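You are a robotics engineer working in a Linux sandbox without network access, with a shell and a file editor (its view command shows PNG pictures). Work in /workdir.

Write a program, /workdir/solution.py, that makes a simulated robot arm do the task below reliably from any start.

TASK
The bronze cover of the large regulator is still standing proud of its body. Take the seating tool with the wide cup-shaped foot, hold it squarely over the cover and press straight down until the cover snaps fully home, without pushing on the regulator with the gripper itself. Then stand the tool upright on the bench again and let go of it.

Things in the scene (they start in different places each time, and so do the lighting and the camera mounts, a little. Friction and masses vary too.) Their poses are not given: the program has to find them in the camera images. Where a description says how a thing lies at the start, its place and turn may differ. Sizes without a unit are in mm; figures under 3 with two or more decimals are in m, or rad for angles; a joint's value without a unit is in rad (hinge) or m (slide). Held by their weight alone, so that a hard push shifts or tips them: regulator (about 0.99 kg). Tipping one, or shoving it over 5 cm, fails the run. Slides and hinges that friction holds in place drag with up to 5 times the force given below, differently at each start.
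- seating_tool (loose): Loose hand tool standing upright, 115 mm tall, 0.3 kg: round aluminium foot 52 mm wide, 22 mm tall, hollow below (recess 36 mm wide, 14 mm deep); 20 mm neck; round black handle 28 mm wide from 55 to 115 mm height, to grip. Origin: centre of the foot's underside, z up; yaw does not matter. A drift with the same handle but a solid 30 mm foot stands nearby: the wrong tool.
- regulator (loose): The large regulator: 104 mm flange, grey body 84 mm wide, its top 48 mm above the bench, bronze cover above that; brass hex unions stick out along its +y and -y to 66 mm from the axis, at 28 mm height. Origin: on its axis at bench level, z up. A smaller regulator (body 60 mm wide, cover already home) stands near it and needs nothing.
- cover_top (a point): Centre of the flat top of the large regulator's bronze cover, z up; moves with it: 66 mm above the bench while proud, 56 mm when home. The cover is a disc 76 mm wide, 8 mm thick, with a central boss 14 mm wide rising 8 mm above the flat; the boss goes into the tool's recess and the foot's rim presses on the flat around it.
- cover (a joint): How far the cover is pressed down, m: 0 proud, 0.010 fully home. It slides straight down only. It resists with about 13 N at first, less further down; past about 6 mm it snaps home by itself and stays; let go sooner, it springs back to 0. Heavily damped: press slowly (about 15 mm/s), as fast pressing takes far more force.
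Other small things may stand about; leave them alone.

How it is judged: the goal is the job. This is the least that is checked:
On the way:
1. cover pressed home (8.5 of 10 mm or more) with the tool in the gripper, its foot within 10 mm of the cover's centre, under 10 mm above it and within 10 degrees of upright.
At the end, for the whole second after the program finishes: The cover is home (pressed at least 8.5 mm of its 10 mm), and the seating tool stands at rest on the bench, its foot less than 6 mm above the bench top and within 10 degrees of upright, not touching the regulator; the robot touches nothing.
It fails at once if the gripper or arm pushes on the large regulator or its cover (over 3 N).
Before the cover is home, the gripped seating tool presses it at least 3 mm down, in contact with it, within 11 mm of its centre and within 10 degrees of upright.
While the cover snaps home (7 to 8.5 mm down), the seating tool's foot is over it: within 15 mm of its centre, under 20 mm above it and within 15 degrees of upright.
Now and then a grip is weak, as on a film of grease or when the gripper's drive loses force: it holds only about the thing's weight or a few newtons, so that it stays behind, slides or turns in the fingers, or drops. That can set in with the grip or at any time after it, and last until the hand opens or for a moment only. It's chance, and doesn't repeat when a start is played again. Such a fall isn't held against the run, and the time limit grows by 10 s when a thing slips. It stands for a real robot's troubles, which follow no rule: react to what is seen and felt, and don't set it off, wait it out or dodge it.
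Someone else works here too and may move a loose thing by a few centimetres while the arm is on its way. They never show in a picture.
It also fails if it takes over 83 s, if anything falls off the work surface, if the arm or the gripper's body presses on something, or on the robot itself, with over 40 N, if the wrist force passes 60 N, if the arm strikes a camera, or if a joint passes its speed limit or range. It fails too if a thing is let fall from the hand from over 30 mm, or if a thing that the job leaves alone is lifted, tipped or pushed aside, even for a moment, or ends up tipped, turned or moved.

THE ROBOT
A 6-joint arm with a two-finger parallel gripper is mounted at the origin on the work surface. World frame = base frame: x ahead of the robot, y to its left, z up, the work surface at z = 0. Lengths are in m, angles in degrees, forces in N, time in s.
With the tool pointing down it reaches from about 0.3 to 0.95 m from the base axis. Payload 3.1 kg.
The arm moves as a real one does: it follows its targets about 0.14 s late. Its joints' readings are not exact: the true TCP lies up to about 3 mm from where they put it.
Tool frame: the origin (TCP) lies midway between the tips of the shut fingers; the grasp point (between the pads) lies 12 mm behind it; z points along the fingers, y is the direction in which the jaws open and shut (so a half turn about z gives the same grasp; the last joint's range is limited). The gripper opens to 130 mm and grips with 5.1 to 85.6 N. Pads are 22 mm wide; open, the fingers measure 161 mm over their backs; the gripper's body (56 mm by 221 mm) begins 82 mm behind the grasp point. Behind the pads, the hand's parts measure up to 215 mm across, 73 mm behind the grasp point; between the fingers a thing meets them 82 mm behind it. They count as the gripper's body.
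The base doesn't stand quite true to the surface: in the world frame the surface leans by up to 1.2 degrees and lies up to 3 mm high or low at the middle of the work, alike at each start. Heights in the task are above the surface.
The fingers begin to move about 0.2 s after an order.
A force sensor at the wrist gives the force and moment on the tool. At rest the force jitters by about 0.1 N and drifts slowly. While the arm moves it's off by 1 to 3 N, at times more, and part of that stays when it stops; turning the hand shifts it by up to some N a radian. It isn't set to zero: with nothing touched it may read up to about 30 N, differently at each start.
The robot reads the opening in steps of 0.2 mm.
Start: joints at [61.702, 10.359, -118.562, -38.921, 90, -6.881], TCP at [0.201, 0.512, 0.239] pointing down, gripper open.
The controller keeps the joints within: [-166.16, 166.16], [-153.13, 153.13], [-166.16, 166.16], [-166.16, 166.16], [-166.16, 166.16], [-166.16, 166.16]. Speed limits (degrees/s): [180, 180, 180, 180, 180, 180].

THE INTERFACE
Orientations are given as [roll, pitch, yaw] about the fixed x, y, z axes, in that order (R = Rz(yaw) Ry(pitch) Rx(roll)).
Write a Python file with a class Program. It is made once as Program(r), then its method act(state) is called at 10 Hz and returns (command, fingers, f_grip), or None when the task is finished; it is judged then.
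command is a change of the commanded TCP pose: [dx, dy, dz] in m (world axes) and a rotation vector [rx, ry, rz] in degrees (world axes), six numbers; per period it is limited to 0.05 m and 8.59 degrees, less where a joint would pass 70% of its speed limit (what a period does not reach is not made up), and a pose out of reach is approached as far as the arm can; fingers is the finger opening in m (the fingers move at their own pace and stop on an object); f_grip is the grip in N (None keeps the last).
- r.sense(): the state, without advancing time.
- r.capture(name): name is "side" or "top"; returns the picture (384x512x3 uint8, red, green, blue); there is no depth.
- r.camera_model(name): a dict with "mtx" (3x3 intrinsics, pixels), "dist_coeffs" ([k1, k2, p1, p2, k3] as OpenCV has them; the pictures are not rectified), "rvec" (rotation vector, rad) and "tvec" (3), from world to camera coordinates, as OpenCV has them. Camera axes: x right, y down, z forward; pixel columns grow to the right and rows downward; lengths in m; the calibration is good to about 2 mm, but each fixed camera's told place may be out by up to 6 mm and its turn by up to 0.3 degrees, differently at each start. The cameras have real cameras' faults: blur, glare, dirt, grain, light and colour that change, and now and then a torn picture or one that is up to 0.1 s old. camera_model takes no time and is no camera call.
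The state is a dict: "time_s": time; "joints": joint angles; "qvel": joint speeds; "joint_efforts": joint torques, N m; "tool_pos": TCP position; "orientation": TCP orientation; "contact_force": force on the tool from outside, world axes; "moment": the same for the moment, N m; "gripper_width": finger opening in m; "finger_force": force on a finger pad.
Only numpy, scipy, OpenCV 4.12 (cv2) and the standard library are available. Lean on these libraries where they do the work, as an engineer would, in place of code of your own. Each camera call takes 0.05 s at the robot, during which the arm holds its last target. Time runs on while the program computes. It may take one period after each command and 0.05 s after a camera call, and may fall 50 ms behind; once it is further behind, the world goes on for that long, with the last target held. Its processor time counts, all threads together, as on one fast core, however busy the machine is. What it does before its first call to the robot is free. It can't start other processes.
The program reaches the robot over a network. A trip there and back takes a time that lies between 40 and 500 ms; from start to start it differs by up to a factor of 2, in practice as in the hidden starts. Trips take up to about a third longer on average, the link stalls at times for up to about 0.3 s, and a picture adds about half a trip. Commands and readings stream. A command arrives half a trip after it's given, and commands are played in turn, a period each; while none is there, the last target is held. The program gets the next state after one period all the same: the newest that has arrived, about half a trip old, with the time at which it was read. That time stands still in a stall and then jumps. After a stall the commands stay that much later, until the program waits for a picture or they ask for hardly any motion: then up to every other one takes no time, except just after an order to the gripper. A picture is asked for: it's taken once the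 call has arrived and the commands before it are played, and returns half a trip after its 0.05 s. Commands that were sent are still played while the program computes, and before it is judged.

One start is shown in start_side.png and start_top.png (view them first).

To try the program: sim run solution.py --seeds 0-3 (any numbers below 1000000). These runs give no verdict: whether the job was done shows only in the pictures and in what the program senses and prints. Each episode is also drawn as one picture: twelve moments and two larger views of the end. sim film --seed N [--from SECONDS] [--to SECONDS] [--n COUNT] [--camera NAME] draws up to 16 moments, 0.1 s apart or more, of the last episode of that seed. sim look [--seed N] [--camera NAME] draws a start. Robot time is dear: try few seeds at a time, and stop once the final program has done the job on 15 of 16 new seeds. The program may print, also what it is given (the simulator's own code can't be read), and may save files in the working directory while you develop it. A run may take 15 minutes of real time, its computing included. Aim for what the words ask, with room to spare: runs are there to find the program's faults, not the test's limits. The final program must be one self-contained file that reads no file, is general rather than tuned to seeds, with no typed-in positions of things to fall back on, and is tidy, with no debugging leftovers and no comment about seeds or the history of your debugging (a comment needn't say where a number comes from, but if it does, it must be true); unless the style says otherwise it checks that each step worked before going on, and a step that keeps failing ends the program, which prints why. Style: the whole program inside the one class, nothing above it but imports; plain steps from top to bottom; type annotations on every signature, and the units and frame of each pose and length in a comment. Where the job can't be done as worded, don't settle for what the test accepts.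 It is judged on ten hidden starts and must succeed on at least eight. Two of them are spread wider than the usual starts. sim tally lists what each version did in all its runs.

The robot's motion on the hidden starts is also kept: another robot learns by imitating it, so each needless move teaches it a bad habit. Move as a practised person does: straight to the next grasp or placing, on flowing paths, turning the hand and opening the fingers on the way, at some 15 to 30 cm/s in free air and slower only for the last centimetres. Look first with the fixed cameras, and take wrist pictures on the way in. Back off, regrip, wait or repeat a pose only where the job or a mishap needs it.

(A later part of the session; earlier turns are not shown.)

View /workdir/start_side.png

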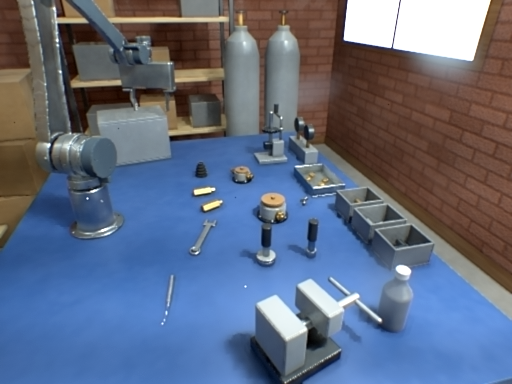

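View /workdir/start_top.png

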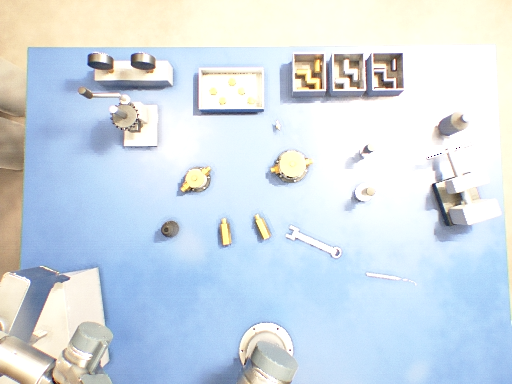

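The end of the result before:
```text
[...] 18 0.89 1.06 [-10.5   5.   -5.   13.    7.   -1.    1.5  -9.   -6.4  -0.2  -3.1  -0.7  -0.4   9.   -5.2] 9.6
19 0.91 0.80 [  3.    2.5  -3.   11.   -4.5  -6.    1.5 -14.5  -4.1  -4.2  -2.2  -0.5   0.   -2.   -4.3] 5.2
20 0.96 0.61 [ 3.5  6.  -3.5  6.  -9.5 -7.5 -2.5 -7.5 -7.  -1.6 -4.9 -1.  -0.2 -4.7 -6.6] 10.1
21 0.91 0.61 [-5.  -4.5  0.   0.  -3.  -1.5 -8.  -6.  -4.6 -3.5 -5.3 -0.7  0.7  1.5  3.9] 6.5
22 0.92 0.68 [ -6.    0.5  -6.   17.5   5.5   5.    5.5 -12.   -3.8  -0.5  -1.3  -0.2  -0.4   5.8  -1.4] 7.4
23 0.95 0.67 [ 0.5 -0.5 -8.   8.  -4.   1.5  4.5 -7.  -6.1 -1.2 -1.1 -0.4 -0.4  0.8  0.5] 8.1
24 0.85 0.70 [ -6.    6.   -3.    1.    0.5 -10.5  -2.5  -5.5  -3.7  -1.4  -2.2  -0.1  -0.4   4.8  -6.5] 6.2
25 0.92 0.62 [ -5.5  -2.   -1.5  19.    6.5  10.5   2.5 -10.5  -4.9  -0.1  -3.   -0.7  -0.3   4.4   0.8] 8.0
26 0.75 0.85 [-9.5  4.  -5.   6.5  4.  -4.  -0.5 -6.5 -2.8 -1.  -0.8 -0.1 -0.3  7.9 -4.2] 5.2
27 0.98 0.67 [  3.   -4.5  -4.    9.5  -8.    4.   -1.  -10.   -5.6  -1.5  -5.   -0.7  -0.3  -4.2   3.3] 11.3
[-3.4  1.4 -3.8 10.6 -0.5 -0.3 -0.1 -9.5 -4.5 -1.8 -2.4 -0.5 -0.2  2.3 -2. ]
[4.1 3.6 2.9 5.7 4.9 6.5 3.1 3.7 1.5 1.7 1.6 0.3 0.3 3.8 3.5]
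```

```bash
cd /workdir; mkdir -p logs; cat > solution.py <<'E'
from collections.abc import Callable, Generator
from typing import Any

import cv2
import numpy as np
from scipy import ndimage
from scipy.interpolate import BSpline
from scipy.optimize import least_squares
from scipy.spatial.transform import Rotation


class Program:
    TOOL = ((.026, 0, .022), (.010, .022, .055), (.014, .055, .115))
    DRIFT = ((.015, 0, .022), (.010, .022, .055), (.014, .055, .115))
    PROUD = ((.052, 0, .006), (.042, .006, .048), (.038, .058, .066), (.007, .066, .074))
    BASE = ((.0815, .0065, .0095), (.055, .0095, .126))
    UP = np.array([0., 0., 1.])
    PERIOD = .1
    COVER = .066
    HOLD = .066
    OPEN = .070
    GRIP = 60.

    def __init__(self, r: Any) -> None:
        cv2.setNumThreads(1)
        self.r = r
        self.cams = {name: dict(r.camera_model(name)) for name in ("top", "side")}
        self.state = r.sense()
        self.goal = np.array(self.state["tool_pos"])
        self.turn = Rotation.from_euler("xyz", self.state["orientation"], degrees=True)
        self.fingers = self.OPEN
        self.plane = np.zeros(3)
        self.steps = self.job()

    def act(self, state):
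        self.state = state
        return next(self.steps, None)

    def job(self):
        UP = self.UP
        self.survey()
        print(self.regulator, self.tool, self.drift, self.plane)
        down = Rotation.from_euler("xyz", [180, 0, 72], degrees=True)
        above = self.tool + .135 * UP
        mid = (self.goal + above) / 2
        mid[:2] *= max(1, .42 / np.linalg.norm(mid[:2])); mid[2] = self.goal[2]
        yield from self.move([mid, above], down)
        e = self.look("side")
        p, s = self.fit("side", e, self.TOOL, self.tool, .07)
        print("tool shift", (p - self.tool) * 1e3, s, self.goal - self.state["tool_pos"])
        if np.linalg.norm(p - self.tool) > .005:
            self.tool = p
        p, s = self.fit("side", e, self.PROUD, self.regulator, .07)
        print("reg shift", (p - self.regulator) * 1e3, s)
        yield from self.move([self.tool + .135 * UP, self.tool + .12 * UP, self.tool + self.HOLD * UP], speed=.15)
        self.fingers = 0.
        for _ in range(20):
            yield self.send(self.goal)
            if self.state["finger_force"] > 30: break
        yield from self.move([self.tool + (self.HOLD + .12) * UP, self.tool + (self.HOLD + .15) * UP, self.regulator + (self.HOLD + .15) * UP, self.regulator + (self.HOLD + .11) * UP])
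        yield self.send(self.goal)
        e = self.look("side"); self.look("top")
        p, s = self.fit("side", e, self.PROUD, self.regulator, .07)
        print("reg shift", (p - self.regulator) * 1e3, s)
        if np.linalg.norm(p - self.regulator) > .005:
            self.regulator = p
        foot = self.state["tool_pos"] - self.HOLD * UP
        p, s = self.fit("side", e, self.TOOL, foot, .03, np.array([self.turn.apply([0, 1, 0]), UP]))
        print("in hand", (p - foot) * 1e3, s)
        if self.state["gripper_width"] < .02: return
        yield from self.move([self.regulator + (self.HOLD + .1) * UP, self.regulator + (self.HOLD + .076) * UP], speed=.1)
        for _ in range(3): yield self.send(self.goal)
        f0 = self.state["contact_force"][2]; z0 = None
        for _ in range(50):
            f = self.state["contact_force"][2] - f0
            if z0 is None and f > 5: z0 = self.state["tool_pos"][2]
            deep = z0 is not None and self.goal[2] < z0 - .007
            if f > 40 or deep and self.state["tool_pos"][2] < z0 - .0075 and f > 12: break
            yield self.send(self.goal - UP * (.0003 if deep else .0015))
        yield from self.move([self.regulator + (self.HOLD + .12) * UP, self.regulator + (self.HOLD + .15) * UP, self.tool + (self.HOLD + .15) * UP, self.tool + (self.HOLD + .12) * UP, self.tool + (self.HOLD + .004) * UP])
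        for _ in range(3): yield self.send(self.goal)
        f0 = self.state["contact_force"][2]
        for _ in range(20):
            if self.state["contact_force"][2] - f0 > 3: break
            yield self.send(self.goal - UP * .0005)
        self.fingers = self.OPEN
        for _ in range(8): yield self.send(self.goal)
        yield from self.move([self.goal + .08 * UP])
        self.look("side")

    def send(self, place, turn=None):
        turn = self.turn if turn is None else turn
        command = np.r_[place - self.goal, (turn * self.turn.inv()).as_rotvec(degrees=True)]
        self.goal, self.turn = np.array(place), turn
        return command, self.fingers, self.GRIP

    def move(self, points, turn=None, speed=.28):
        points = np.array([self.goal, *points])
        k = min(2, len(points) - 1)
        knots = np.r_[[0] * k, np.linspace(0, 1, len(points) - k + 1), [1] * k]
        path = BSpline(knots, points, k)(np.linspace(0, 1, 300))
        s = np.r_[0, np.cumsum(np.linalg.norm(np.diff(path, axis=0), axis=1) + 1e-8)]
        v = np.minimum(speed, np.sqrt(2 * .6 * np.minimum(s, s[-1] - s)))
        t = np.r_[0, np.cumsum(2 * np.diff(s) / (v[1:] + v[:-1]))]
        start = self.turn
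        swing = ((start if turn is None else turn) * start.inv()).as_rotvec()
        for at in np.interp(np.linspace(0, t[-1], int(np.ceil(t[-1] / self.PERIOD)) + 1)[1:], t, s):
            yield self.send(np.array([np.interp(at, s, c) for c in path.T]), Rotation.from_rotvec(swing * at / s[-1]) * start)

    def survey(self):
        views = {name: self.look(name) for name in self.cams}
        seen = [{n: self.fit(n, views[n], self.BASE, np.zeros(3), .02)[0] for n in views}]
        for shape in (self.PROUD, self.TOOL, self.DRIFT):
            G, T = self.scan("top", views["top"], shape); _, S = self.scan("side", views["side"], shape)
            M = T + ndimage.maximum_filter(S, (9, 15))
            for q in seen: M[np.linalg.norm(G - q["top"], axis=2) < .04] = 0
            p = G[np.unravel_index(M.argmax(), M.shape)]
            seen.append({n: self.fit(n, views[n], shape, p, reach)[0] for n, reach in (("top", .006), ("side", .03))})
        pixels = {n: self.project(self.cams[n], [q[n] for q in seen]) for n in views}
        guess = np.array([q["top"][:2] for q in seen[1:]])
        def unpack(x):
            cams = {}
            for (n, c), e in zip(self.cams.items(), x[:12].reshape(2, 6)):
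                R = Rotation.from_rotvec(.0025 * e[:3])
                cams[n] = dict(c, rvec=(R * Rotation.from_rotvec(c["rvec"])).as_rotvec(), tvec=R.apply(c["tvec"]) + .003 * e[3:])
            plane = x[12:15] * [.012, .012, .002]
            plane[2] -= plane[:2] @ guess.mean(0)
            xy = guess + .05 * x[15:].reshape(-1, 2)
            return cams, plane, np.c_[xy, xy @ plane[:2] + plane[2]]
        def misfit(x):
            cams, _, places = unpack(x)
            return np.concatenate([x] + [(self.project(cams[n], [np.zeros(3), *places]) - pixels[n]).ravel() / .3 for n in cams])
        r = least_squares(misfit, np.zeros(21), loss="soft_l1", f_scale=2, max_nfev=6)
        self.cams, self.plane, (self.regulator, self.tool, self.drift) = unpack(r.x)

    def project(self, c, p):
        return cv2.projectPoints(np.asarray(p, float).reshape(-1, 3), c['rvec'], c['tvec'], c['mtx'], c['dist_coeffs'])[0].reshape(-1, 2)

    def look(self, name):
        im = self.r.capture(name); self.state = self.r.sense()
        f=cv2.GaussianBlur(im.astype(np.float32),(0,0),.7)
        gx,gy=cv2.Scharr(f,-1,1,0,scale=1/32),cv2.Scharr(f,-1,0,1,scale=1/32)
        xx,yy,xy=[np.einsum('ijk,ijk->ij',a,b) for a,b in((gx,gx),(gy,gy),(gx,gy))]
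        e=xx+yy
        norm=np.sqrt((e+1e-6)*(cv2.GaussianBlur(e,(0,0),2.5)+3*np.median(e)+20))
        return np.dstack([(xx-yy)/norm,2*xy/norm])
    def outline(s,n,shape,p,axis=UP):
        c=s.cams[n]
        v=-cv2.Rodrigues(c['rvec'])[0].T@c['tvec']-p; h=v@axis; u=v-h*axis; d=np.linalg.norm(u); u=u/d
        B=np.array([u,np.cross(axis,u),axis]); eye=np.array([d,0,h])
        P=[];T=[]
        for r,z0,z1 in shape:
            a=np.linspace(0,2*np.pi,int(2*np.pi*r/.004),endpoint=False)
            ring=np.c_[np.cos(a),np.sin(a),0*a]
            for z in(z0,z1):
                P.append(r*ring+[0,0,z]);T.append(np.cross(s.UP,ring))
            k=int((z1-z0)*d/np.hypot(d,h)/.003)
            for sg in(-1,1):
                z=np.linspace(z0,z1,k+2)[1:-1]
                P.append(np.c_[0*z,0*z+sg*r,z]);T.append(np.tile(s.UP,(k,1)))
        P=np.vstack(P);T=np.vstack(T)
        ray=eye-P;ray/=np.linalg.norm(ray,axis=1)[:,None]
        Q=P[:,None]+ray[:,None]*np.arange(.002,.12,.003)[:,None]
        rad=np.hypot(Q[...,0],Q[...,1]);vis=np.ones(len(P),bool)
        for r,z0,z1 in shape: vis&=~((rad<r-1e-4)&(Q[...,2]>z0)&(Q[...,2]<z1)).any(1)
        P=P[vis]@B+p;T=T[vis]@B
        px=s.project(c,P);t=s.project(c,P+1e-3*T)-px
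        a=2*np.arctan2(t[:,1],t[:,0])
        return px,-np.c_[np.cos(a),np.sin(a)]
    def score(s,n,E,shape,p,places,axis=UP):
        px,w=s.outline(n,shape,p,axis)
        sh=(s.project(s.cams[n],places)-s.project(s.cams[n],p)).astype(np.float32);px=px.astype(np.float32)
        v=cv2.remap(E,sh[:,:1]+px[:,0],sh[:,1:]+px[:,1],cv2.INTER_LINEAR)
        return v.reshape(len(sh),-1)@w.astype(np.float32).ravel()/len(px)
    def fit(s,n,E,shape,p,reach,span=None):
        if span is None: span=np.c_[np.eye(2),s.plane[:2]]
        for step in(.002,.0005):
            g=np.arange(-reach,reach+1e-6,step)
            pl=p+np.stack(np.meshgrid(g,g),-1).reshape(-1,2)@span
            sc=s.score(n,E,shape,p,pl);p=pl[sc.argmax()];reach=.003
        return p,sc.max()
    def scan(s,n,E,shape):
        G=np.stack(np.meshgrid(.25+.004*np.arange(150),-.62+.004*np.arange(270),[0],indexing='ij'),-1)[:,:,0]
        M=np.zeros(G.shape[:2])
        for i in range(0,150,30):
            for j in range(0,270,30):
                pl=G[i:i+30,j:j+30].reshape(-1,3)
                M[i:i+30,j:j+30]=s.score(n,E,shape,pl.mean(0),pl).reshape(30,30)
        return G,M
E
cat > wrap.txt <<'E'

import pickle as _pk, time as _tm
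np.set_printoptions(precision=4,suppress=True,linewidth=200)
_P=Program
class _R:
    def __init__(s,r,L): s.r=r;s.L=L
    def sense(s): return s.r.sense()
    def camera_model(s,n): return s.r.camera_model(n)
    def capture(s,n):
        im=s.r.capture(n);s.L['im'].append((n,s.r.sense(),im));return im
class Program(_P):
    def __init__(s,r):
        s.L={'im':[],'st':[],'cam0':{n:r.camera_model(n) for n in('top','side')}}
        s.fn='/workdir/logs/%d.pkl'%(_tm.time()*1000%1e8);print('LOG',s.fn)
        super().__init__(_R(r,s.L))
    def act(s,st):
        o=None
        try:
            o=super().act(st)
            s.L['st'].append(dict(st,goal=s.goal.copy(),fing=s.fingers))
            return o
        finally:
            if o is None or len(s.L['st'])%10==0:
                s.L['cams']=s.cams;s.L['plane']=s.plane;s.L['reg']=getattr(s,'regulator',None);s.L['drift']=getattr(s,'drift',None);_pk.dump(s.L,open(s.fn,'wb'))
E
cat > show.py <<'E'
import pickle,sys,numpy as np
np.set_printoptions(precision=1,suppress=True,linewidth=200,floatmode='fixed')
L=pickle.load(open('logs/%s.pkl'%sys.argv[1],'rb'));a,b=map(float,sys.argv[2:4]);s0=L['st'][0]
for s in L['st']:
    if a<=s['time_s']<=b: print('%.2f'%s['time_s'],s['tool_pos']*1e3,(s['goal']-s['tool_pos'])*1e3,'F',s['contact_force']-s0['contact_force'],'M',(s['moment']-s0['moment'])*100,'w %.1f/%.0f ff %.1f'%(s['gripper_width']*1e3,s['fing']*1e3,s['finger_force']))
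E
cat solution.py wrap.txt > dev.py; time sim run dev.py --seeds 0-1
```

```text
seed 0: ran (20.17 s, 0.69 s of it while the program computed)
  peaks (forces smoothed over 0.04 s; joint_speed as a share of its limit): {'wrist_N': 14.34, 'joint_speed': 0.33}
  printed:
    LOG /workdir/logs/88095985.pkl
    [ 0.5507  0.1699 -0.0027] [ 0.4558 -0.1596 -0.0008] [ 0.5394 -0.2363 -0.0014] [-0.0102 -0.0031  0.0034]
    tool shift [ 0.      1.5    -0.0046] 0.9056515 [-0.0002 -0.0008 -0.0012]
    reg shift [-2.     -3.5     0.0311] 0.5294434
    reg shift [-1.5    -1.      0.0183] 0.6048066
    in hand [ 0.4755 -0.1545  3.    ] 0.67913705
seed 1: ran (20.38 s, 0.63 s of it while the program computed)
  peaks (forces smoothed over 0.04 s; joint_speed as a share of its limit): {'wrist_N': 11.72, 'joint_speed': 0.21}
  printed:
    LOG /workdir/logs/88095991.pkl
    [ 0.636   0.0118 -0.0047] [ 0.647  -0.2374 -0.0028] [ 0.4059 -0.2782 -0.0003] [-0.009  -0.0079  0.0012]
    tool shift [-0.5    -0.5     0.0085] 0.8797841 [-0.0004  0.0004 -0.0012]
    reg shift [ 0.     -2.5     0.0197] 0.6301636
    reg shift [-0.5    -3.      0.0282] 0.63607025
    in hand [ 0. -0.  5.] 0.4281524
seed 0 drawn, picture: /workdir/pics/film_30_0.png
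seed 1 drawn, picture: /workdir/pics/film_30_1.png
2 run

real	0m35.748s
user	0m0.024s
sys	0m0.012s
```

```bash
cd /workdir; python3 show.py 88095985 5 30; python3 show.py 88095991 11.5 15
```

View /workdir/pics/film_30_0.png

```text
5.04 [ 459.4 -160.7  131.2] [ -3.6   1.1 -44.8] F [ 0.1 -0.3  0.8] M [1.8 0.1 1.5] w 70.1/70 ff 0.0
5.14 [ 459.0 -160.5  122.5] [ -3.2   0.9 -47.8] F [-1.2 -0.4 -1.0] M [2.4 3.2 1.0] w 70.1/70 ff 0.0
5.22 [ 459.0 -160.5  112.9] [ -3.2   0.8 -45.3] F [ 0.7 -0.5  0.3] M [3.0 3.0 1.5] w 70.1/70 ff 0.0
5.33 [ 458.9 -160.5   98.8] [ -3.1   0.8 -33.6] F [-0.2  0.1 -0.4] M [3.8 4.0 0.9] w 70.1/70 ff 0.0
5.43 [ 458.7 -160.4   86.0] [ -2.9   0.8 -20.8] F [-0.0 -0.1 -0.3] M [0.5 0.1 1.2] w 70.1/0 ff 0.0
5.53 [ 458.5 -160.3   75.5] [ -2.7   0.6 -10.2] F [ 0.1 -0.1 -0.2] M [ 2.9  1.8 -1.0] w 70.1/0 ff 0.0
5.63 [ 458.2 -160.1   69.4] [-2.4  0.5 -4.1] F [-0.6  0.4 -0.5] M [ 2.5  2.7 -0.1] w 70.1/0 ff 0.0
5.74 [ 458.0 -159.9   66.7] [-2.2  0.3 -1.5] F [ 0.2 -0.1 -0.0] M [2.0 1.9 1.5] w 70.1/0 ff 0.0
5.83 [ 457.9 -159.9   66.3] [-2.1  0.3 -1.0] F [-0.1  0.2 -0.1] M [3.0 1.8 0.9] w 68.9/0 ff 0.0
5.93 [ 457.8 -159.8   66.1] [-2.0  0.2 -0.9] F [ 0.1  0.3 -0.1] M [2.2 3.2 0.8] w 44.6/0 ff 0.0
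6.03 [ 457.7 -159.5   66.0] [-1.8 -0.2  2.2] F [-0.7  0.9  0.9] M [9.0 6.3 2.3] w 27.1/0 ff 59.8
6.14 [ 457.6 -159.5   66.0] [-1.8 -0.1 10.6] F [-0.0  0.5 -0.3] M [7.6 4.7 0.4] w 27.1/0 ff 59.8
6.23 [ 457.7 -159.5   66.0] [-1.8 -0.2 24.8] F [ 0.1  0.5 -0.5] M [6.1 4.1 1.4] w 27.1/0 ff 59.8
6.34 [ 457.4 -159.4   66.0] [-1.6 -0.2 44.6] F [ 0.9 -0.1 -2.8] M [ -1.4 -10.8   0.4] w 27.1/0 ff 59.8
6.44 [ 455.2 -158.5   68.3] [ 0.6 -1.1 67.6] F [-0.9  0.8 -4.8] M [ 7.0 10.0 -0.7] w 27.1/0 ff 59.8
6.51 [ 455.1 -158.5   73.6] [ 0.7 -1.2 89.4] F [-1.3  0.1 -4.8] M [3.6 3.1 0.6] w 27.1/0 ff 59.8
6.63 [ 455.4 -158.6   90.4] [ 0.4 -1.0 99.9] F [-0.4  0.1 -4.5] M [0.6 3.0 0.3] w 27.1/0 ff 59.8
6.73 [ 455.6 -158.7  109.8] [ 4.3 13.2 97.9] F [-0.5 -0.4 -4.2] M [0.5 3.3 0.3] w 27.1/0 ff 59.8
6.82 [ 455.9 -158.9  129.7] [11.4 39.2 81.4] F [ 0.1 -0.4 -4.3] M [-0.5  1.8  0.1] w 27.1/0 ff 59.8
6.93 [ 456.3 -159.1  160.4] [18.5 65.5 52.4] F [-0.1  0.2 -2.9] M [-1.6  1.6  0.4] w 27.1/0 ff 59.8
7.03 [ 457.7 -156.5  185.6] [24.7 89.0 28.1] F [ 0.4 -2.2 -1.7] M [-16.4   1.9   0.3] w 27.1/0 ff 59.8
7.14 [ 462.4 -141.4  203.1] [ 27.5 100.0  11.1] F [-0.6 -1.0 -0.2] M [-15.9   5.1   0.7] w 27.1/0 ff 59.8
7.24 [ 468.4 -118.2  208.6] [ 29.1 103.0   5.7] F [-0.0  0.1 -3.8] M [-5.3  4.7  0.6] w 27.1/0 ff 59.8
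7.33 [474.8 -94.9 210.6] [ 30.2 105.8   3.6] F [ 0.5 -0.5 -3.6] M [-0.4  0.5  0.7] w 27.1/0 ff 59.8
7.44 [482.9 -66.8 213.0] [ 29.5 103.9   0.7] F [-0.6  1.1 -3.4] M [-0.9  1.4  0.3] w 27.1/0 ff 59.8
7.53 [489.8 -42.9 213.7] [ 30.2 106.1  -1.3] F [ 0.1  0.6 -3.5] M [ 0.2  3.5 -0.4] w 27.1/0 ff 59.8
7.64 [497.9 -14.7 213.9] [ 29.5 104.0  -3.8] F [-0.4 -0.4 -3.7] M [ 0.5  2.1 -0.5] w 27.1/0 ff 59.8
7.72 [504.2   7.0 213.8] [ 30.7 108.2  -7.4] F [-0.8  0.7 -4.1] M [-0.5  3.2  0.0] w 27.1/0 ff 59.8
7.84 [512.6  36.9 213.2] [ 29.2 101.9 -12.5] F [ 0.2  0.4 -3.0] M [0.9 2.8 1.1] w 27.1/0 ff 59.8
7.93 [519.3  60.1 212.1] [ 27.5  96.2 -19.1] F [-0.4  1.6 -2.4] M [ 0.1  2.1 -0.2] w 27.1/0 ff 59.8
8.03 [526.7  85.7 209.8] [ 23.0  80.8 -25.9] F [-0.0 -0.5 -3.4] M [0.2 0.6 0.6] w 27.1/0 ff 59.8
8.14 [533.7 113.5 205.1] [ 16.9  56.2 -29.0] F [-1.1 -0.3 -3.3] M [2.0 3.1 1.1] w 27.1/0 ff 59.8
8.24 [539.8 137.8 199.4] [ 10.9  32.2 -26.1] F [ 0.0  1.6 -2.6] M [ 8.7  2.2 -0.4] w 27.1/0 ff 59.8
8.34 [544.8 154.8 192.0] [  5.9  15.1 -18.7] F [-0.4  0.6 -2.3] M [11.6  2.0  0.3] w 27.1/0 ff 59.8
8.43 [548.3 164.2 184.5] [  2.4   5.7 -13.4] F [-0.4  0.7 -3.3] M [12.0 -0.5  0.8] w 27.1/0 ff 59.8
9.12 [552.6 169.4 174.0] [-1.9  0.5 -9.3] F [-0.4 -0.0 -3.2] M [0.1 3.6 1.5] w 27.1/0 ff 59.8
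9.22 [552.5 169.6 173.9] [ -1.8   0.3 -17.7] F [-0.5 -0.2 -3.3] M [0.5 4.3 0.4] w 27.1/0 ff 59.8
9.33 [552.5 169.8 173.0] [ -1.8   0.1 -25.1] F [-0.1  0.1 -3.0] M [0.7 4.6 0.6] w 27.1/0 ff 59.8
9.42 [552.6 169.9 170.4] [ -1.9  -0.0 -28.9] F [-0.1 -0.1 -2.5] M [-0.8  2.3  0.5] w 27.1/0 ff 59.8
9.53 [552.4 169.9 162.7] [ -1.7  -0.0 -23.5] F [ 0.2  0.1 -3.2] M [-0.4  2.5  0.7] w 27.1/0 ff 59.8
9.62 [552.3 169.9 155.9] [ -1.6  -0.0 -16.6] F [ 0.7  0.0 -2.9] M [0.3 2.3 0.5] w 27.1/0 ff 59.8
9.73 [552.1 169.9 147.5] [-1.4  0.0 -8.3] F [ 0.0 -0.0 -3.4] M [-0.9  1.4  0.0] w 27.1/0 ff 59.8
9.82 [552.0 169.9 142.7] [-1.3  0.0 -3.4] F [ 0.1  0.1 -3.8] M [-0.4  4.3  0.1] w 27.1/0 ff 59.8
9.93 [552.1 170.0 140.3] [-1.4 -0.0 -2.5] F [-0.5  0.1 -3.4] M [-0.0  4.5  0.5] w 27.1/0 ff 59.8
10.02 [552.3 170.0 140.0] [-1.6 -0.1 -3.7] F [-0.5 -0.1 -3.2] M [-0.1  4.0  0.2] w 27.1/0 ff 59.8
10.13 [552.4 170.0 140.0] [-1.7 -0.1 -5.2] F [-0.2 -0.1 -3.1] M [0.5 5.5 1.1] w 27.1/0 ff 59.8
10.21 [552.5 170.0 139.8] [-1.8 -0.1 -6.5] F [-0.4  0.0 -3.0] M [0.9 3.8 0.5] w 27.1/0 ff 59.8
10.32 [552.3 170.0 138.4] [-1.6 -0.1 -6.6] F [-0.1 -0.0 -3.0] M [0.5 2.6 0.6] w 27.1/0 ff 59.8
10.42 [552.3 170.0 136.9] [-1.6 -0.1 -6.7] F [-0.2  0.2 -3.0] M [0.1 4.3 0.2] w 27.1/0 ff 59.8
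10.52 [552.3 170.0 135.4] [-1.6 -0.1 -6.6] F [-0.2  0.2 -3.3] M [1.6 4.5 0.4] w 27.1/0 ff 59.8
10.62 [552.3 170.0 133.9] [-1.6 -0.1 -6.6] F [-0.1 -0.0 -3.1] M [-0.1  3.9  0.9] w 27.1/0 ff 59.8
10.73 [552.3 170.0 132.2] [-1.6 -0.1 -6.4] F [-0.1 -0.1 -3.2] M [-0.5  3.3  1.1] w 27.1/0 ff 59.8
10.82 [552.3 170.0 130.8] [-1.6 -0.1 -6.5] F [-0.3 -0.2 -3.1] M [-0.2  4.5  1.0] w 27.1/0 ff 59.8
10.91 [552.3 170.0 129.5] [-1.6 -0.1 -6.8] F [ 0.1  0.1 -3.0] M [0.7 3.5 0.6] w 27.1/0 ff 59.8
11.03 [553.5 170.6 129.4] [-2.8 -0.6 -8.1] F [-1.8 -0.8  7.4] M [-8.8 71.1  2.2] w 27.1/0 ff 59.9
11.12 [554.5 171.1 129.2] [-3.8 -1.2 -8.3] F [-2.9 -1.1 12.2] M [-15.0 102.0   3.1] w 27.1/0 ff 60.0
11.20 [554.7 171.2 128.4] [-4.0 -1.3 -7.7] F [-2.8 -0.6 11.1] M [-14.1  95.5   4.4] w 27.1/0 ff 60.0
11.32 [554.4 171.0 126.1] [-3.7 -1.1 -5.7] F [-0.8 -0.4  6.6] M [-4.3 28.3 -0.3] w 27.1/0 ff 59.9
11.43 [554.1 170.8 124.2] [-3.4 -0.9 -4.1] F [1.4 0.1 2.2] M [  6.6 -20.3   0.5] w 27.1/0 ff 59.8
11.53 [552.7 170.5 122.1] [-2.0 -0.6 -2.3] F [ 0.2  0.2 -1.4] M [ 3.4 -4.3  0.3] w 27.1/0 ff 59.8
11.62 [551.5 169.9 120.4] [-0.8  0.0 -0.9] F [-0.6  0.1 -3.3] M [0.3 5.7 0.9] w 27.1/0 ff 59.8
11.73 [551.5 169.7 119.9] [-0.8  0.2 -0.8] F [-0.0 -0.0 -3.4] M [ 0.9  4.8 -0.0] w 27.1/0 ff 59.8
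11.82 [551.7 169.7 120.0] [-1.0  0.2 -1.1] F [ 0.0  0.1 -3.3] M [ 1.4  2.3 -0.5] w 27.1/0 ff 59.8
11.93 [552.0 169.8 119.9] [-1.3  0.1 -1.4] F [ 0.1  0.1 -3.3] M [1.2 2.0 0.1] w 27.1/0 ff 59.8
12.02 [552.2 169.8 119.9] [-1.5  0.1 -1.6] F [ 0.1 -0.0 -3.6] M [0.4 2.1 0.4] w 27.1/0 ff 59.8
12.12 [552.2 169.8 119.6] [-1.5  0.1 -1.6] F [ 0.2  0.0 -3.4] M [ 0.1  2.5 -1.0] w 27.1/0 ff 59.8
12.22 [552.3 169.9 119.5] [-1.6  0.1 -1.8] F [-0.3  0.1 -2.1] M [-0.2 12.1  0.5] w 27.1/0 ff 59.8
12.32 [552.6 170.0 119.5] [-1.9 -0.0 -2.1] F [-0.7  0.2 -0.5] M [-1.7 23.7  0.6] w 27.1/0 ff 59.8
12.43 [552.8 170.0 119.4] [-2.1 -0.1 -2.3] F [-1.1  0.1  1.4] M [-2.0 38.5  0.5] w 27.1/0 ff 59.8
12.53 [552.9 170.1 119.4] [-2.3 -0.2 -2.6] F [-1.3 -0.1  3.8] M [-4.3 51.5  2.3] w 27.1/0 ff 59.9
12.62 [553.1 170.2 119.3] [-2.4 -0.3 -2.9] F [-1.6 -0.3  6.3] M [-5.5 64.7  2.8] w 27.1/0 ff 59.9
12.72 [553.4 170.3 119.3] [-2.7 -0.4 -3.1] F [-1.9 -0.4  7.6] M [-8.3 73.2  3.1] w 27.1/0 ff 59.9
12.83 [553.6 170.4 119.3] [-2.9 -0.5 -0.1] F [-2.0 -0.5  9.0] M [-9.0 81.4  2.4] w 27.1/0 ff 59.9
12.93 [553.8 170.6 119.3] [-3.1 -0.6  8.7] F [-2.2 -0.7 10.1] M [-11.4  88.3   3.2] w 27.1/0 ff 60.0
13.03 [554.0 170.7 119.2] [-3.3 -0.7 23.4] F [-2.3 -1.1 11.2] M [-13.0  93.9   4.4] w 27.1/0 ff 60.0
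13.12 [554.0 170.7 119.2] [-3.3 -0.8 43.9] F [-2.0 -0.8 10.9] M [-13.2  88.9   3.1] w 27.1/0 ff 60.0
13.20 [552.7 170.1 119.4] [-2.0 -0.2 69.9] F [1.1 0.4 0.5] M [  5.5 -17.6   1.9] w 27.1/0 ff 59.8
13.32 [549.4 168.5 125.8] [ -3.2 -14.0  80.4] F [-0.3 -0.3 -4.7] M [1.8 7.8 0.6] w 27.1/0 ff 59.8
13.41 [550.3 168.1 137.9] [-11.7 -40.0  71.9] F [ 0.3  0.5 -4.5] M [1.1 0.6 0.4] w 27.1/0 ff 59.8
13.53 [550.6 168.1 162.8] [-19.6 -66.6  49.0] F [-0.5  1.4 -5.3] M [ 2.7  3.3 -0.4] w 27.1/0 ff 59.8
13.62 [549.6 168.2 184.2] [-26.3 -93.3  28.7] F [-1.8  7.5 -2.6] M [105.6  22.8   0.4] w 27.1/0 ff 59.8
13.73 [546.6 152.2 202.1] [ -30.9 -103.9   11.6] F [ 0.5  2.2 -1.2] M [ 19.6 -11.5  -0.7] w 27.1/0 ff 59.8
13.82 [541.2 130.4 208.7] [ -33.2 -108.8    5.5] F [-0.9  0.3 -3.0] M [ 4.0 -0.0  0.2] w 27.1/0 ff 59.8
13.93 [533.6 104.2 211.1] [ -33.2 -109.2    3.2] F [-0.5 -0.5 -2.9] M [1.4 2.0 0.0] w 27.1/0 ff 59.8
14.03 [524.7  74.3 212.0] [ -32.0 -105.9    2.3] F [-0.8  0.7 -2.8] M [ 3.8  0.5 -0.9] w 27.1/0 ff 59.8
14.13 [516.8  47.2 212.5] [ -31.8 -105.5    1.4] F [-0.5  0.3 -3.4] M [-0.8  3.4  0.0] w 27.1/0 ff 59.8
14.22 [509.8  22.8 213.0] [ -32.5 -107.6    0.2] F [ 0.2  0.7 -3.4] M [1.5 2.7 0.5] w 27.1/0 ff 59.8
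14.33 [501.6  -6.1 213.3] [ -31.9 -105.3   -1.5] F [-0.0  0.3 -2.7] M [0.0 2.2 0.3] w 27.1/0 ff 59.8
14.41 [495.8 -26.1 213.3] [ -33.8 -111.9   -4.2] F [ 0.9 -0.2 -3.4] M [ 1.5  2.2 -0.0] w 27.1/0 ff 59.8
14.52 [487.6 -54.9 213.0] [ -31.8 -104.7  -15.1] F [ 0.3  1.0 -2.8] M [0.8 2.1 0.7] w 27.1/0 ff 59.8
14.62 [479.3 -83.7 212.2] [-23.5 -75.9 -42.0] F [-0.3 -0.2 -3.4] M [0.2 2.3 0.6] w 27.1/0 ff 59.8
14.72 [ 471.7 -110.3  210.7] [-15.9 -49.3 -68.3] F [ 0.2 -0.9 -3.4] M [-0.8 -0.4 -1.2] w 27.1/0 ff 59.8
14.82 [ 464.8 -136.9  207.8] [ -9.0 -22.7 -91.6] F [-1.0 -0.2 -1.5] M [-4.3 -0.6 -0.5] w 27.1/0 ff 59.8
14.93 [ 460.4 -155.4  193.5] [ -4.6  -4.3 -97.9] F [-0.4 -2.4 -1.2] M [-22.9   6.2   1.1] w 27.1/0 ff 59.8
15.03 [ 458.5 -159.8  168.6] [ -2.6   0.1 -87.6] F [-0.6 -1.0 -3.1] M [-5.7  6.6  0.9] w 27.1/0 ff 59.8
15.12 [ 458.0 -160.6  146.2] [ -2.2   1.0 -73.9] F [-0.2  0.5 -3.1] M [-0.1  5.0  1.3] w 27.1/0 ff 59.8
15.21 [ 457.5 -160.6  122.6] [ -1.7   1.0 -53.4] F [-0.7 -0.2 -3.9] M [1.7 7.1 0.1] w 27.1/0 ff 59.8
15.32 [ 457.2 -160.5   99.7] [ -1.3   0.8 -30.5] F [-1.0  0.2 -4.7] M [2.6 7.4 0.8] w 27.1/0 ff 59.8
15.43 [ 456.9 -160.3   83.5] [ -1.1   0.7 -14.3] F [ 0.5  0.3 -4.0] M [3.1 4.8 0.6] w 27.1/0 ff 59.8
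15.53 [ 456.8 -160.3   74.3] [-1.0  0.7 -5.0] F [-0.5 -0.1 -4.4] M [-0.1  6.0  0.3] w 27.1/0 ff 59.8
15.61 [ 457.0 -160.3   71.5] [-1.2  0.7 -2.7] F [ 0.3  0.1 -3.8] M [2.1 3.5 0.4] w 27.1/0 ff 59.8
15.70 [ 457.3 -160.4   70.4] [-1.5  0.8 -2.2] F [ 0.2  0.3 -3.4] M [1.7 3.3 0.5] w 27.1/0 ff 59.8
15.83 [ 457.4 -160.4   70.2] [-1.6  0.8 -2.4] F [ 0.1  0.4 -3.3] M [2.3 3.6 0.7] w 27.1/0 ff 59.8
15.93 [ 457.3 -160.4   69.9] [-1.5  0.8 -2.7] F [ 0.1  0.5 -3.3] M [1.8 3.9 1.2] w 27.1/0 ff 59.8
16.02 [ 457.3 -160.3   69.5] [-1.5  0.6 -2.7] F [ 0.1  0.2 -3.2] M [3.0 4.3 0.3] w 27.1/0 ff 59.8
16.12 [ 457.3 -160.1   69.0] [-1.5  0.4 -2.7] F [-0.0  0.4 -3.2] M [2.1 5.6 0.3] w 27.1/0 ff 59.8
16.23 [ 457.3 -159.9   68.4] [-1.5  0.3 -2.6] F [-0.0  0.2 -3.3] M [2.2 4.6 1.0] w 27.1/0 ff 59.8
16.30 [ 457.4 -159.8   68.0] [-1.6  0.1 -2.7] F [-0.1  0.0 -3.3] M [2.2 4.1 0.6] w 27.1/0 ff 59.8
16.40 [ 457.4 -159.7   67.4] [-1.6  0.0 -2.7] F [-0.6 -0.0 -3.2] M [0.7 5.1 1.3] w 27.1/0 ff 59.8
16.52 [ 457.4 -159.6   66.9] [-1.6 -0.0 -2.6] F [-0.1  0.3 -3.2] M [ 1.3  3.9 -0.1] w 27.1/0 ff 59.8
16.62 [ 457.4 -159.6   66.3] [-1.6 -0.0 -2.6] F [-0.1  0.1 -3.3] M [2.6 4.5 1.4] w 27.1/0 ff 59.8
16.73 [ 457.5 -159.7   65.9] [-1.7  0.0 -2.7] F [-0.6  0.7 -1.1] M [ 9.6 21.0  0.5] w 27.1/0 ff 59.8
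16.82 [ 457.9 -159.9   65.9] [-2.1  0.2 -2.7] F [-1.3  0.9  3.0] M [23.5 51.7 -0.2] w 27.1/70 ff 59.9
16.93 [ 458.3 -160.1   65.9] [-2.5  0.4 -2.6] F [-2.0  1.1  8.3] M [40.3 86.7  0.1] w 27.1/70 ff 60.0
17.02 [ 458.7 -160.3   65.8] [-2.9  0.6 -2.6] F [-3.0  1.3 12.0] M [ 50.8 111.4   0.1] w 27.1/70 ff 60.1
17.11 [ 458.9 -160.4   65.8] [-3.1  0.8 -2.6] F [-3.2  1.7 14.1] M [ 55.8 124.5   0.3] w 27.1/70 ff 60.1
17.23 [ 459.1 -160.4   65.8] [-3.3  0.8 -2.5] F [ 0.4 -0.1  2.9] M [ -1.4 -10.7   0.6] w 28.3/70 ff 0.4
17.30 [ 458.4 -160.1   64.8] [-2.6  0.5 -1.6] F [-0.1  0.1  0.1] M [3.6 2.2 1.3] w 43.4/70 ff 0.0
17.43 [ 458.2 -160.0   64.4] [-2.4  0.4 -1.2] F [-0.1 -0.1 -0.2] M [2.2 3.3 1.0] w 67.4/70 ff 0.0
17.52 [ 458.0 -159.9   64.2] [-2.2  0.3 -1.0] F [-0.2 -0.2 -0.4] M [ 1.6  3.7 -0.1] w 69.6/70 ff 0.0
17.60 [ 457.8 -159.8   64.1] [-2.0  0.2  1.7] F [-0.3 -0.3 -0.6] M [0.8 3.9 1.8] w 69.8/70 ff 0.0
17.73 [ 457.7 -159.7   63.9] [-1.9  0.1  9.3] F [-0.5 -0.0 -0.5] M [-0.2  3.4  0.6] w 70.1/70 ff 0.0
17.82 [ 457.6 -159.7   63.9] [-1.8  0.1 21.9] F [-0.1 -0.1 -0.2] M [0.5 1.9 1.2] w 70.1/70 ff 0.0
17.93 [ 456.9 -159.3   63.3] [-1.0 -0.3 39.9] F [-0.0  0.2 -0.4] M [ 0.7  1.7 -0.4] w 70.1/70 ff 0.0
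18.03 [ 455.4 -158.6   65.5] [ 0.4 -1.0 55.3] F [-0.5  0.3 -0.5] M [3.4 3.1 0.1] w 70.1/70 ff 0.0
18.12 [ 455.2 -158.5   71.4] [ 0.6 -1.2 61.8] F [ 0.0  0.4 -1.1] M [1.6 1.5 0.4] w 70.1/70 ff 0.0
18.22 [ 455.5 -158.6   83.1] [ 0.4 -1.0 57.6] F [-0.8 -0.8 -1.0] M [1.0 2.1 1.0] w 70.1/70 ff 0.0
18.32 [ 455.8 -158.8  100.4] [-0.0 -0.8 42.9] F [0.4 0.2 0.6] M [ 0.1  1.0 -0.5] w 70.1/70 ff 0.0
18.38 [ 456.0 -158.9  108.9] [-0.2 -0.8 34.3] F [0.4 0.7 1.3] M [2.3 2.4 0.8] w 70.1/70 ff 0.0
11.54 [639.4  11.9 128.9] [-3.3 -0.1 -8.3] F [-2.4  0.2  9.5] M [ 5.0 90.4 -0.3] w 27.1/0 ff 59.9
11.64 [640.2  11.9 128.5] [-4.1 -0.1 -8.3] F [-2.5  0.1 11.8] M [  5.4 104.8  -0.5] w 27.1/0 ff 60.0
11.72 [640.2  11.9 127.4] [-4.1 -0.1 -7.5] F [-1.8 -0.3 10.0] M [ 0.1 83.7 -0.4] w 27.1/0 ff 59.9
11.84 [639.9  11.8 125.0] [-3.8 -0.0 -5.3] F [ 0.9 -0.3  5.1] M [-3.0 -6.3 -0.8] w 27.1/0 ff 59.7
11.95 [639.0  11.7 122.9] [-3.0  0.1 -3.6] F [ 1.4 -0.2  1.4] M [ -7.0 -16.4   1.6] w 27.1/0 ff 59.7
12.04 [637.6  11.8 120.8] [-1.6 -0.0 -1.8] F [ 0.6 -0.1 -3.0] M [-2.9  0.7  1.0] w 27.1/0 ff 59.7
12.15 [636.8  11.9 119.5] [-0.8 -0.1 -0.7] F [ 0.1  0.1 -3.9] M [-1.0  0.7  0.5] w 27.1/0 ff 59.7
12.23 [636.8  11.9 119.3] [-0.8 -0.1 -0.8] F [ 0.0  0.3 -3.6] M [-1.6  0.4  0.2] w 27.1/0 ff 59.7
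12.33 [636.9  11.9 119.2] [-0.9 -0.1 -1.0] F [ 0.3 -0.1 -3.6] M [-0.5 -0.6 -0.3] w 27.1/0 ff 59.7
12.44 [637.2  11.8 119.2] [-1.2 -0.1 -1.4] F [ 0.1 -0.0 -3.4] M [-0.4  0.7  0.4] w 27.1/0 ff 59.7
12.55 [637.4  11.8 119.1] [-1.4 -0.1 -1.6] F [ 0.1  0.1 -3.3] M [ 0.1  1.9 -0.5] w 27.1/0 ff 59.7
12.64 [637.6  11.8 119.0] [-1.6 -0.0 -1.8] F [-0.2  0.3 -2.9] M [-0.7  4.0  0.4] w 27.1/0 ff 59.7
12.73 [637.8  11.8 119.0] [-1.8 -0.0 -2.1] F [-0.3  0.3 -2.1] M [0.3 7.6 0.7] w 27.1/0 ff 59.7
12.85 [638.0  11.8 118.9] [-2.0 -0.0 -2.3] F [-0.4  0.7 -0.5] M [ 2.5 17.6 -0.2] w 27.1/0 ff 59.7
12.93 [638.1  11.9 118.9] [-2.1 -0.1 -2.6] F [-0.6  0.5  0.8] M [-0.2 27.0 -1.6] w 27.1/0 ff 59.7
13.05 [638.3  11.9 118.9] [-2.3 -0.1 -2.8] F [-1.2  0.4  3.4] M [ 0.7 46.2  0.4] w 27.1/0 ff 59.8
13.11 [638.4  11.9 118.8] [-2.4 -0.1 -3.1] F [-1.4  0.6  4.8] M [ 1.9 54.1 -0.4] w 27.1/0 ff 59.8
13.25 [638.7  11.9 118.8] [-2.7 -0.1 -3.4] F [-1.8  0.5  7.4] M [ 1.9 70.6  0.4] w 27.1/0 ff 59.8
13.34 [638.9  11.9 118.8] [-2.9 -0.1 -0.4] F [-1.9  0.5  8.4] M [ 3.1 77.6 -0.4] w 27.1/0 ff 59.8
13.44 [639.1  11.9 118.8] [-3.1 -0.1  8.0] F [-2.3  0.3  9.4] M [ 3.0 85.9  0.0] w 27.1/0 ff 59.9
13.53 [639.3  11.9 118.7] [-3.3 -0.1 22.2] F [-2.3  0.5 10.2] M [ 5.9 91.4  0.5] w 27.1/0 ff 59.9
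13.65 [639.4  11.9 118.7] [-3.4 -0.1 42.1] F [-2.2  0.4 10.8] M [ 4.0 95.1  0.6] w 27.1/0 ff 59.9
13.74 [639.0  11.8 118.9] [-2.9 -0.0 67.4] F [ 3.1 -0.2  3.4] M [-11.8 -42.8   1.3] w 27.1/0 ff 59.7
13.85 [634.4  12.3 120.6] [  2.3 -14.4  84.2] F [-0.9  0.8 -7.6] M [ 3.7 18.6  1.8] w 27.1/0 ff 59.7
13.93 [634.7  12.1 129.4] [  3.1 -41.1  79.5] F [ 0.2  0.3 -4.8] M [-1.0 -2.3  0.8] w 27.1/0 ff 59.7
14.03 [635.5  12.0 146.5] [  3.5 -68.2  64.4] F [-0.2  0.0 -5.3] M [ 1.3 -1.8  1.4] w 27.1/0 ff 59.7
14.14 [636.1  12.0 172.1] [  4.1 -95.3  39.7] F [ 0.2  0.4 -3.0] M [-0.7  1.2 -0.2] w 27.1/0 ff 59.7
14.25 [637.8   5.7 194.2] [   3.7 -116.3   18.0] F [-0.2  1.7  0.2] M [26.3  2.0  1.0] w 27.1/0 ff 59.7
14.32 [638.8  -9.4 202.4] [   3.9 -128.3    9.8] F [-0.5  1.8 -1.6] M [12.1  2.4  1.2] w 27.1/0 ff 59.7
14.43 [639.5 -37.0 206.7] [   4.3 -128.0    5.1] F [ 0.1  1.1 -4.1] M [ 0.1 -1.9  0.3] w 27.1/0 ff 59.7
14.54 [640.9 -66.7 210.3] [   4.1 -125.4    0.2] F [ 0.2  1.0 -3.2] M [-0.2 -0.6  0.2] w 27.1/0 ff 59.7
14.65 [642.1 -97.1 211.5] [   4.1 -122.0   -4.2] F [ 0.3 -0.1 -3.7] M [0.7 1.3 0.7] w 27.1/0 ff 59.7
14.73 [ 643.1 -120.2  211.7] [   4.0 -117.1  -19.2] F [-0.7  0.3 -3.5] M [0.2 2.1 0.7] w 27.1/0 ff 59.7
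14.85 [ 644.4 -152.7  211.4] [  2.6 -84.6 -46.1] F [ 0.2  0.4 -2.4] M [0.2 1.2 0.3] w 27.1/0 ff 59.7
14.95 [ 645.6 -180.5  210.3] [  1.4 -56.9 -72.3] F [-0.5 -0.7 -4.1] M [-2.3  0.8  0.8] w 27.1/0 ff 59.7
```

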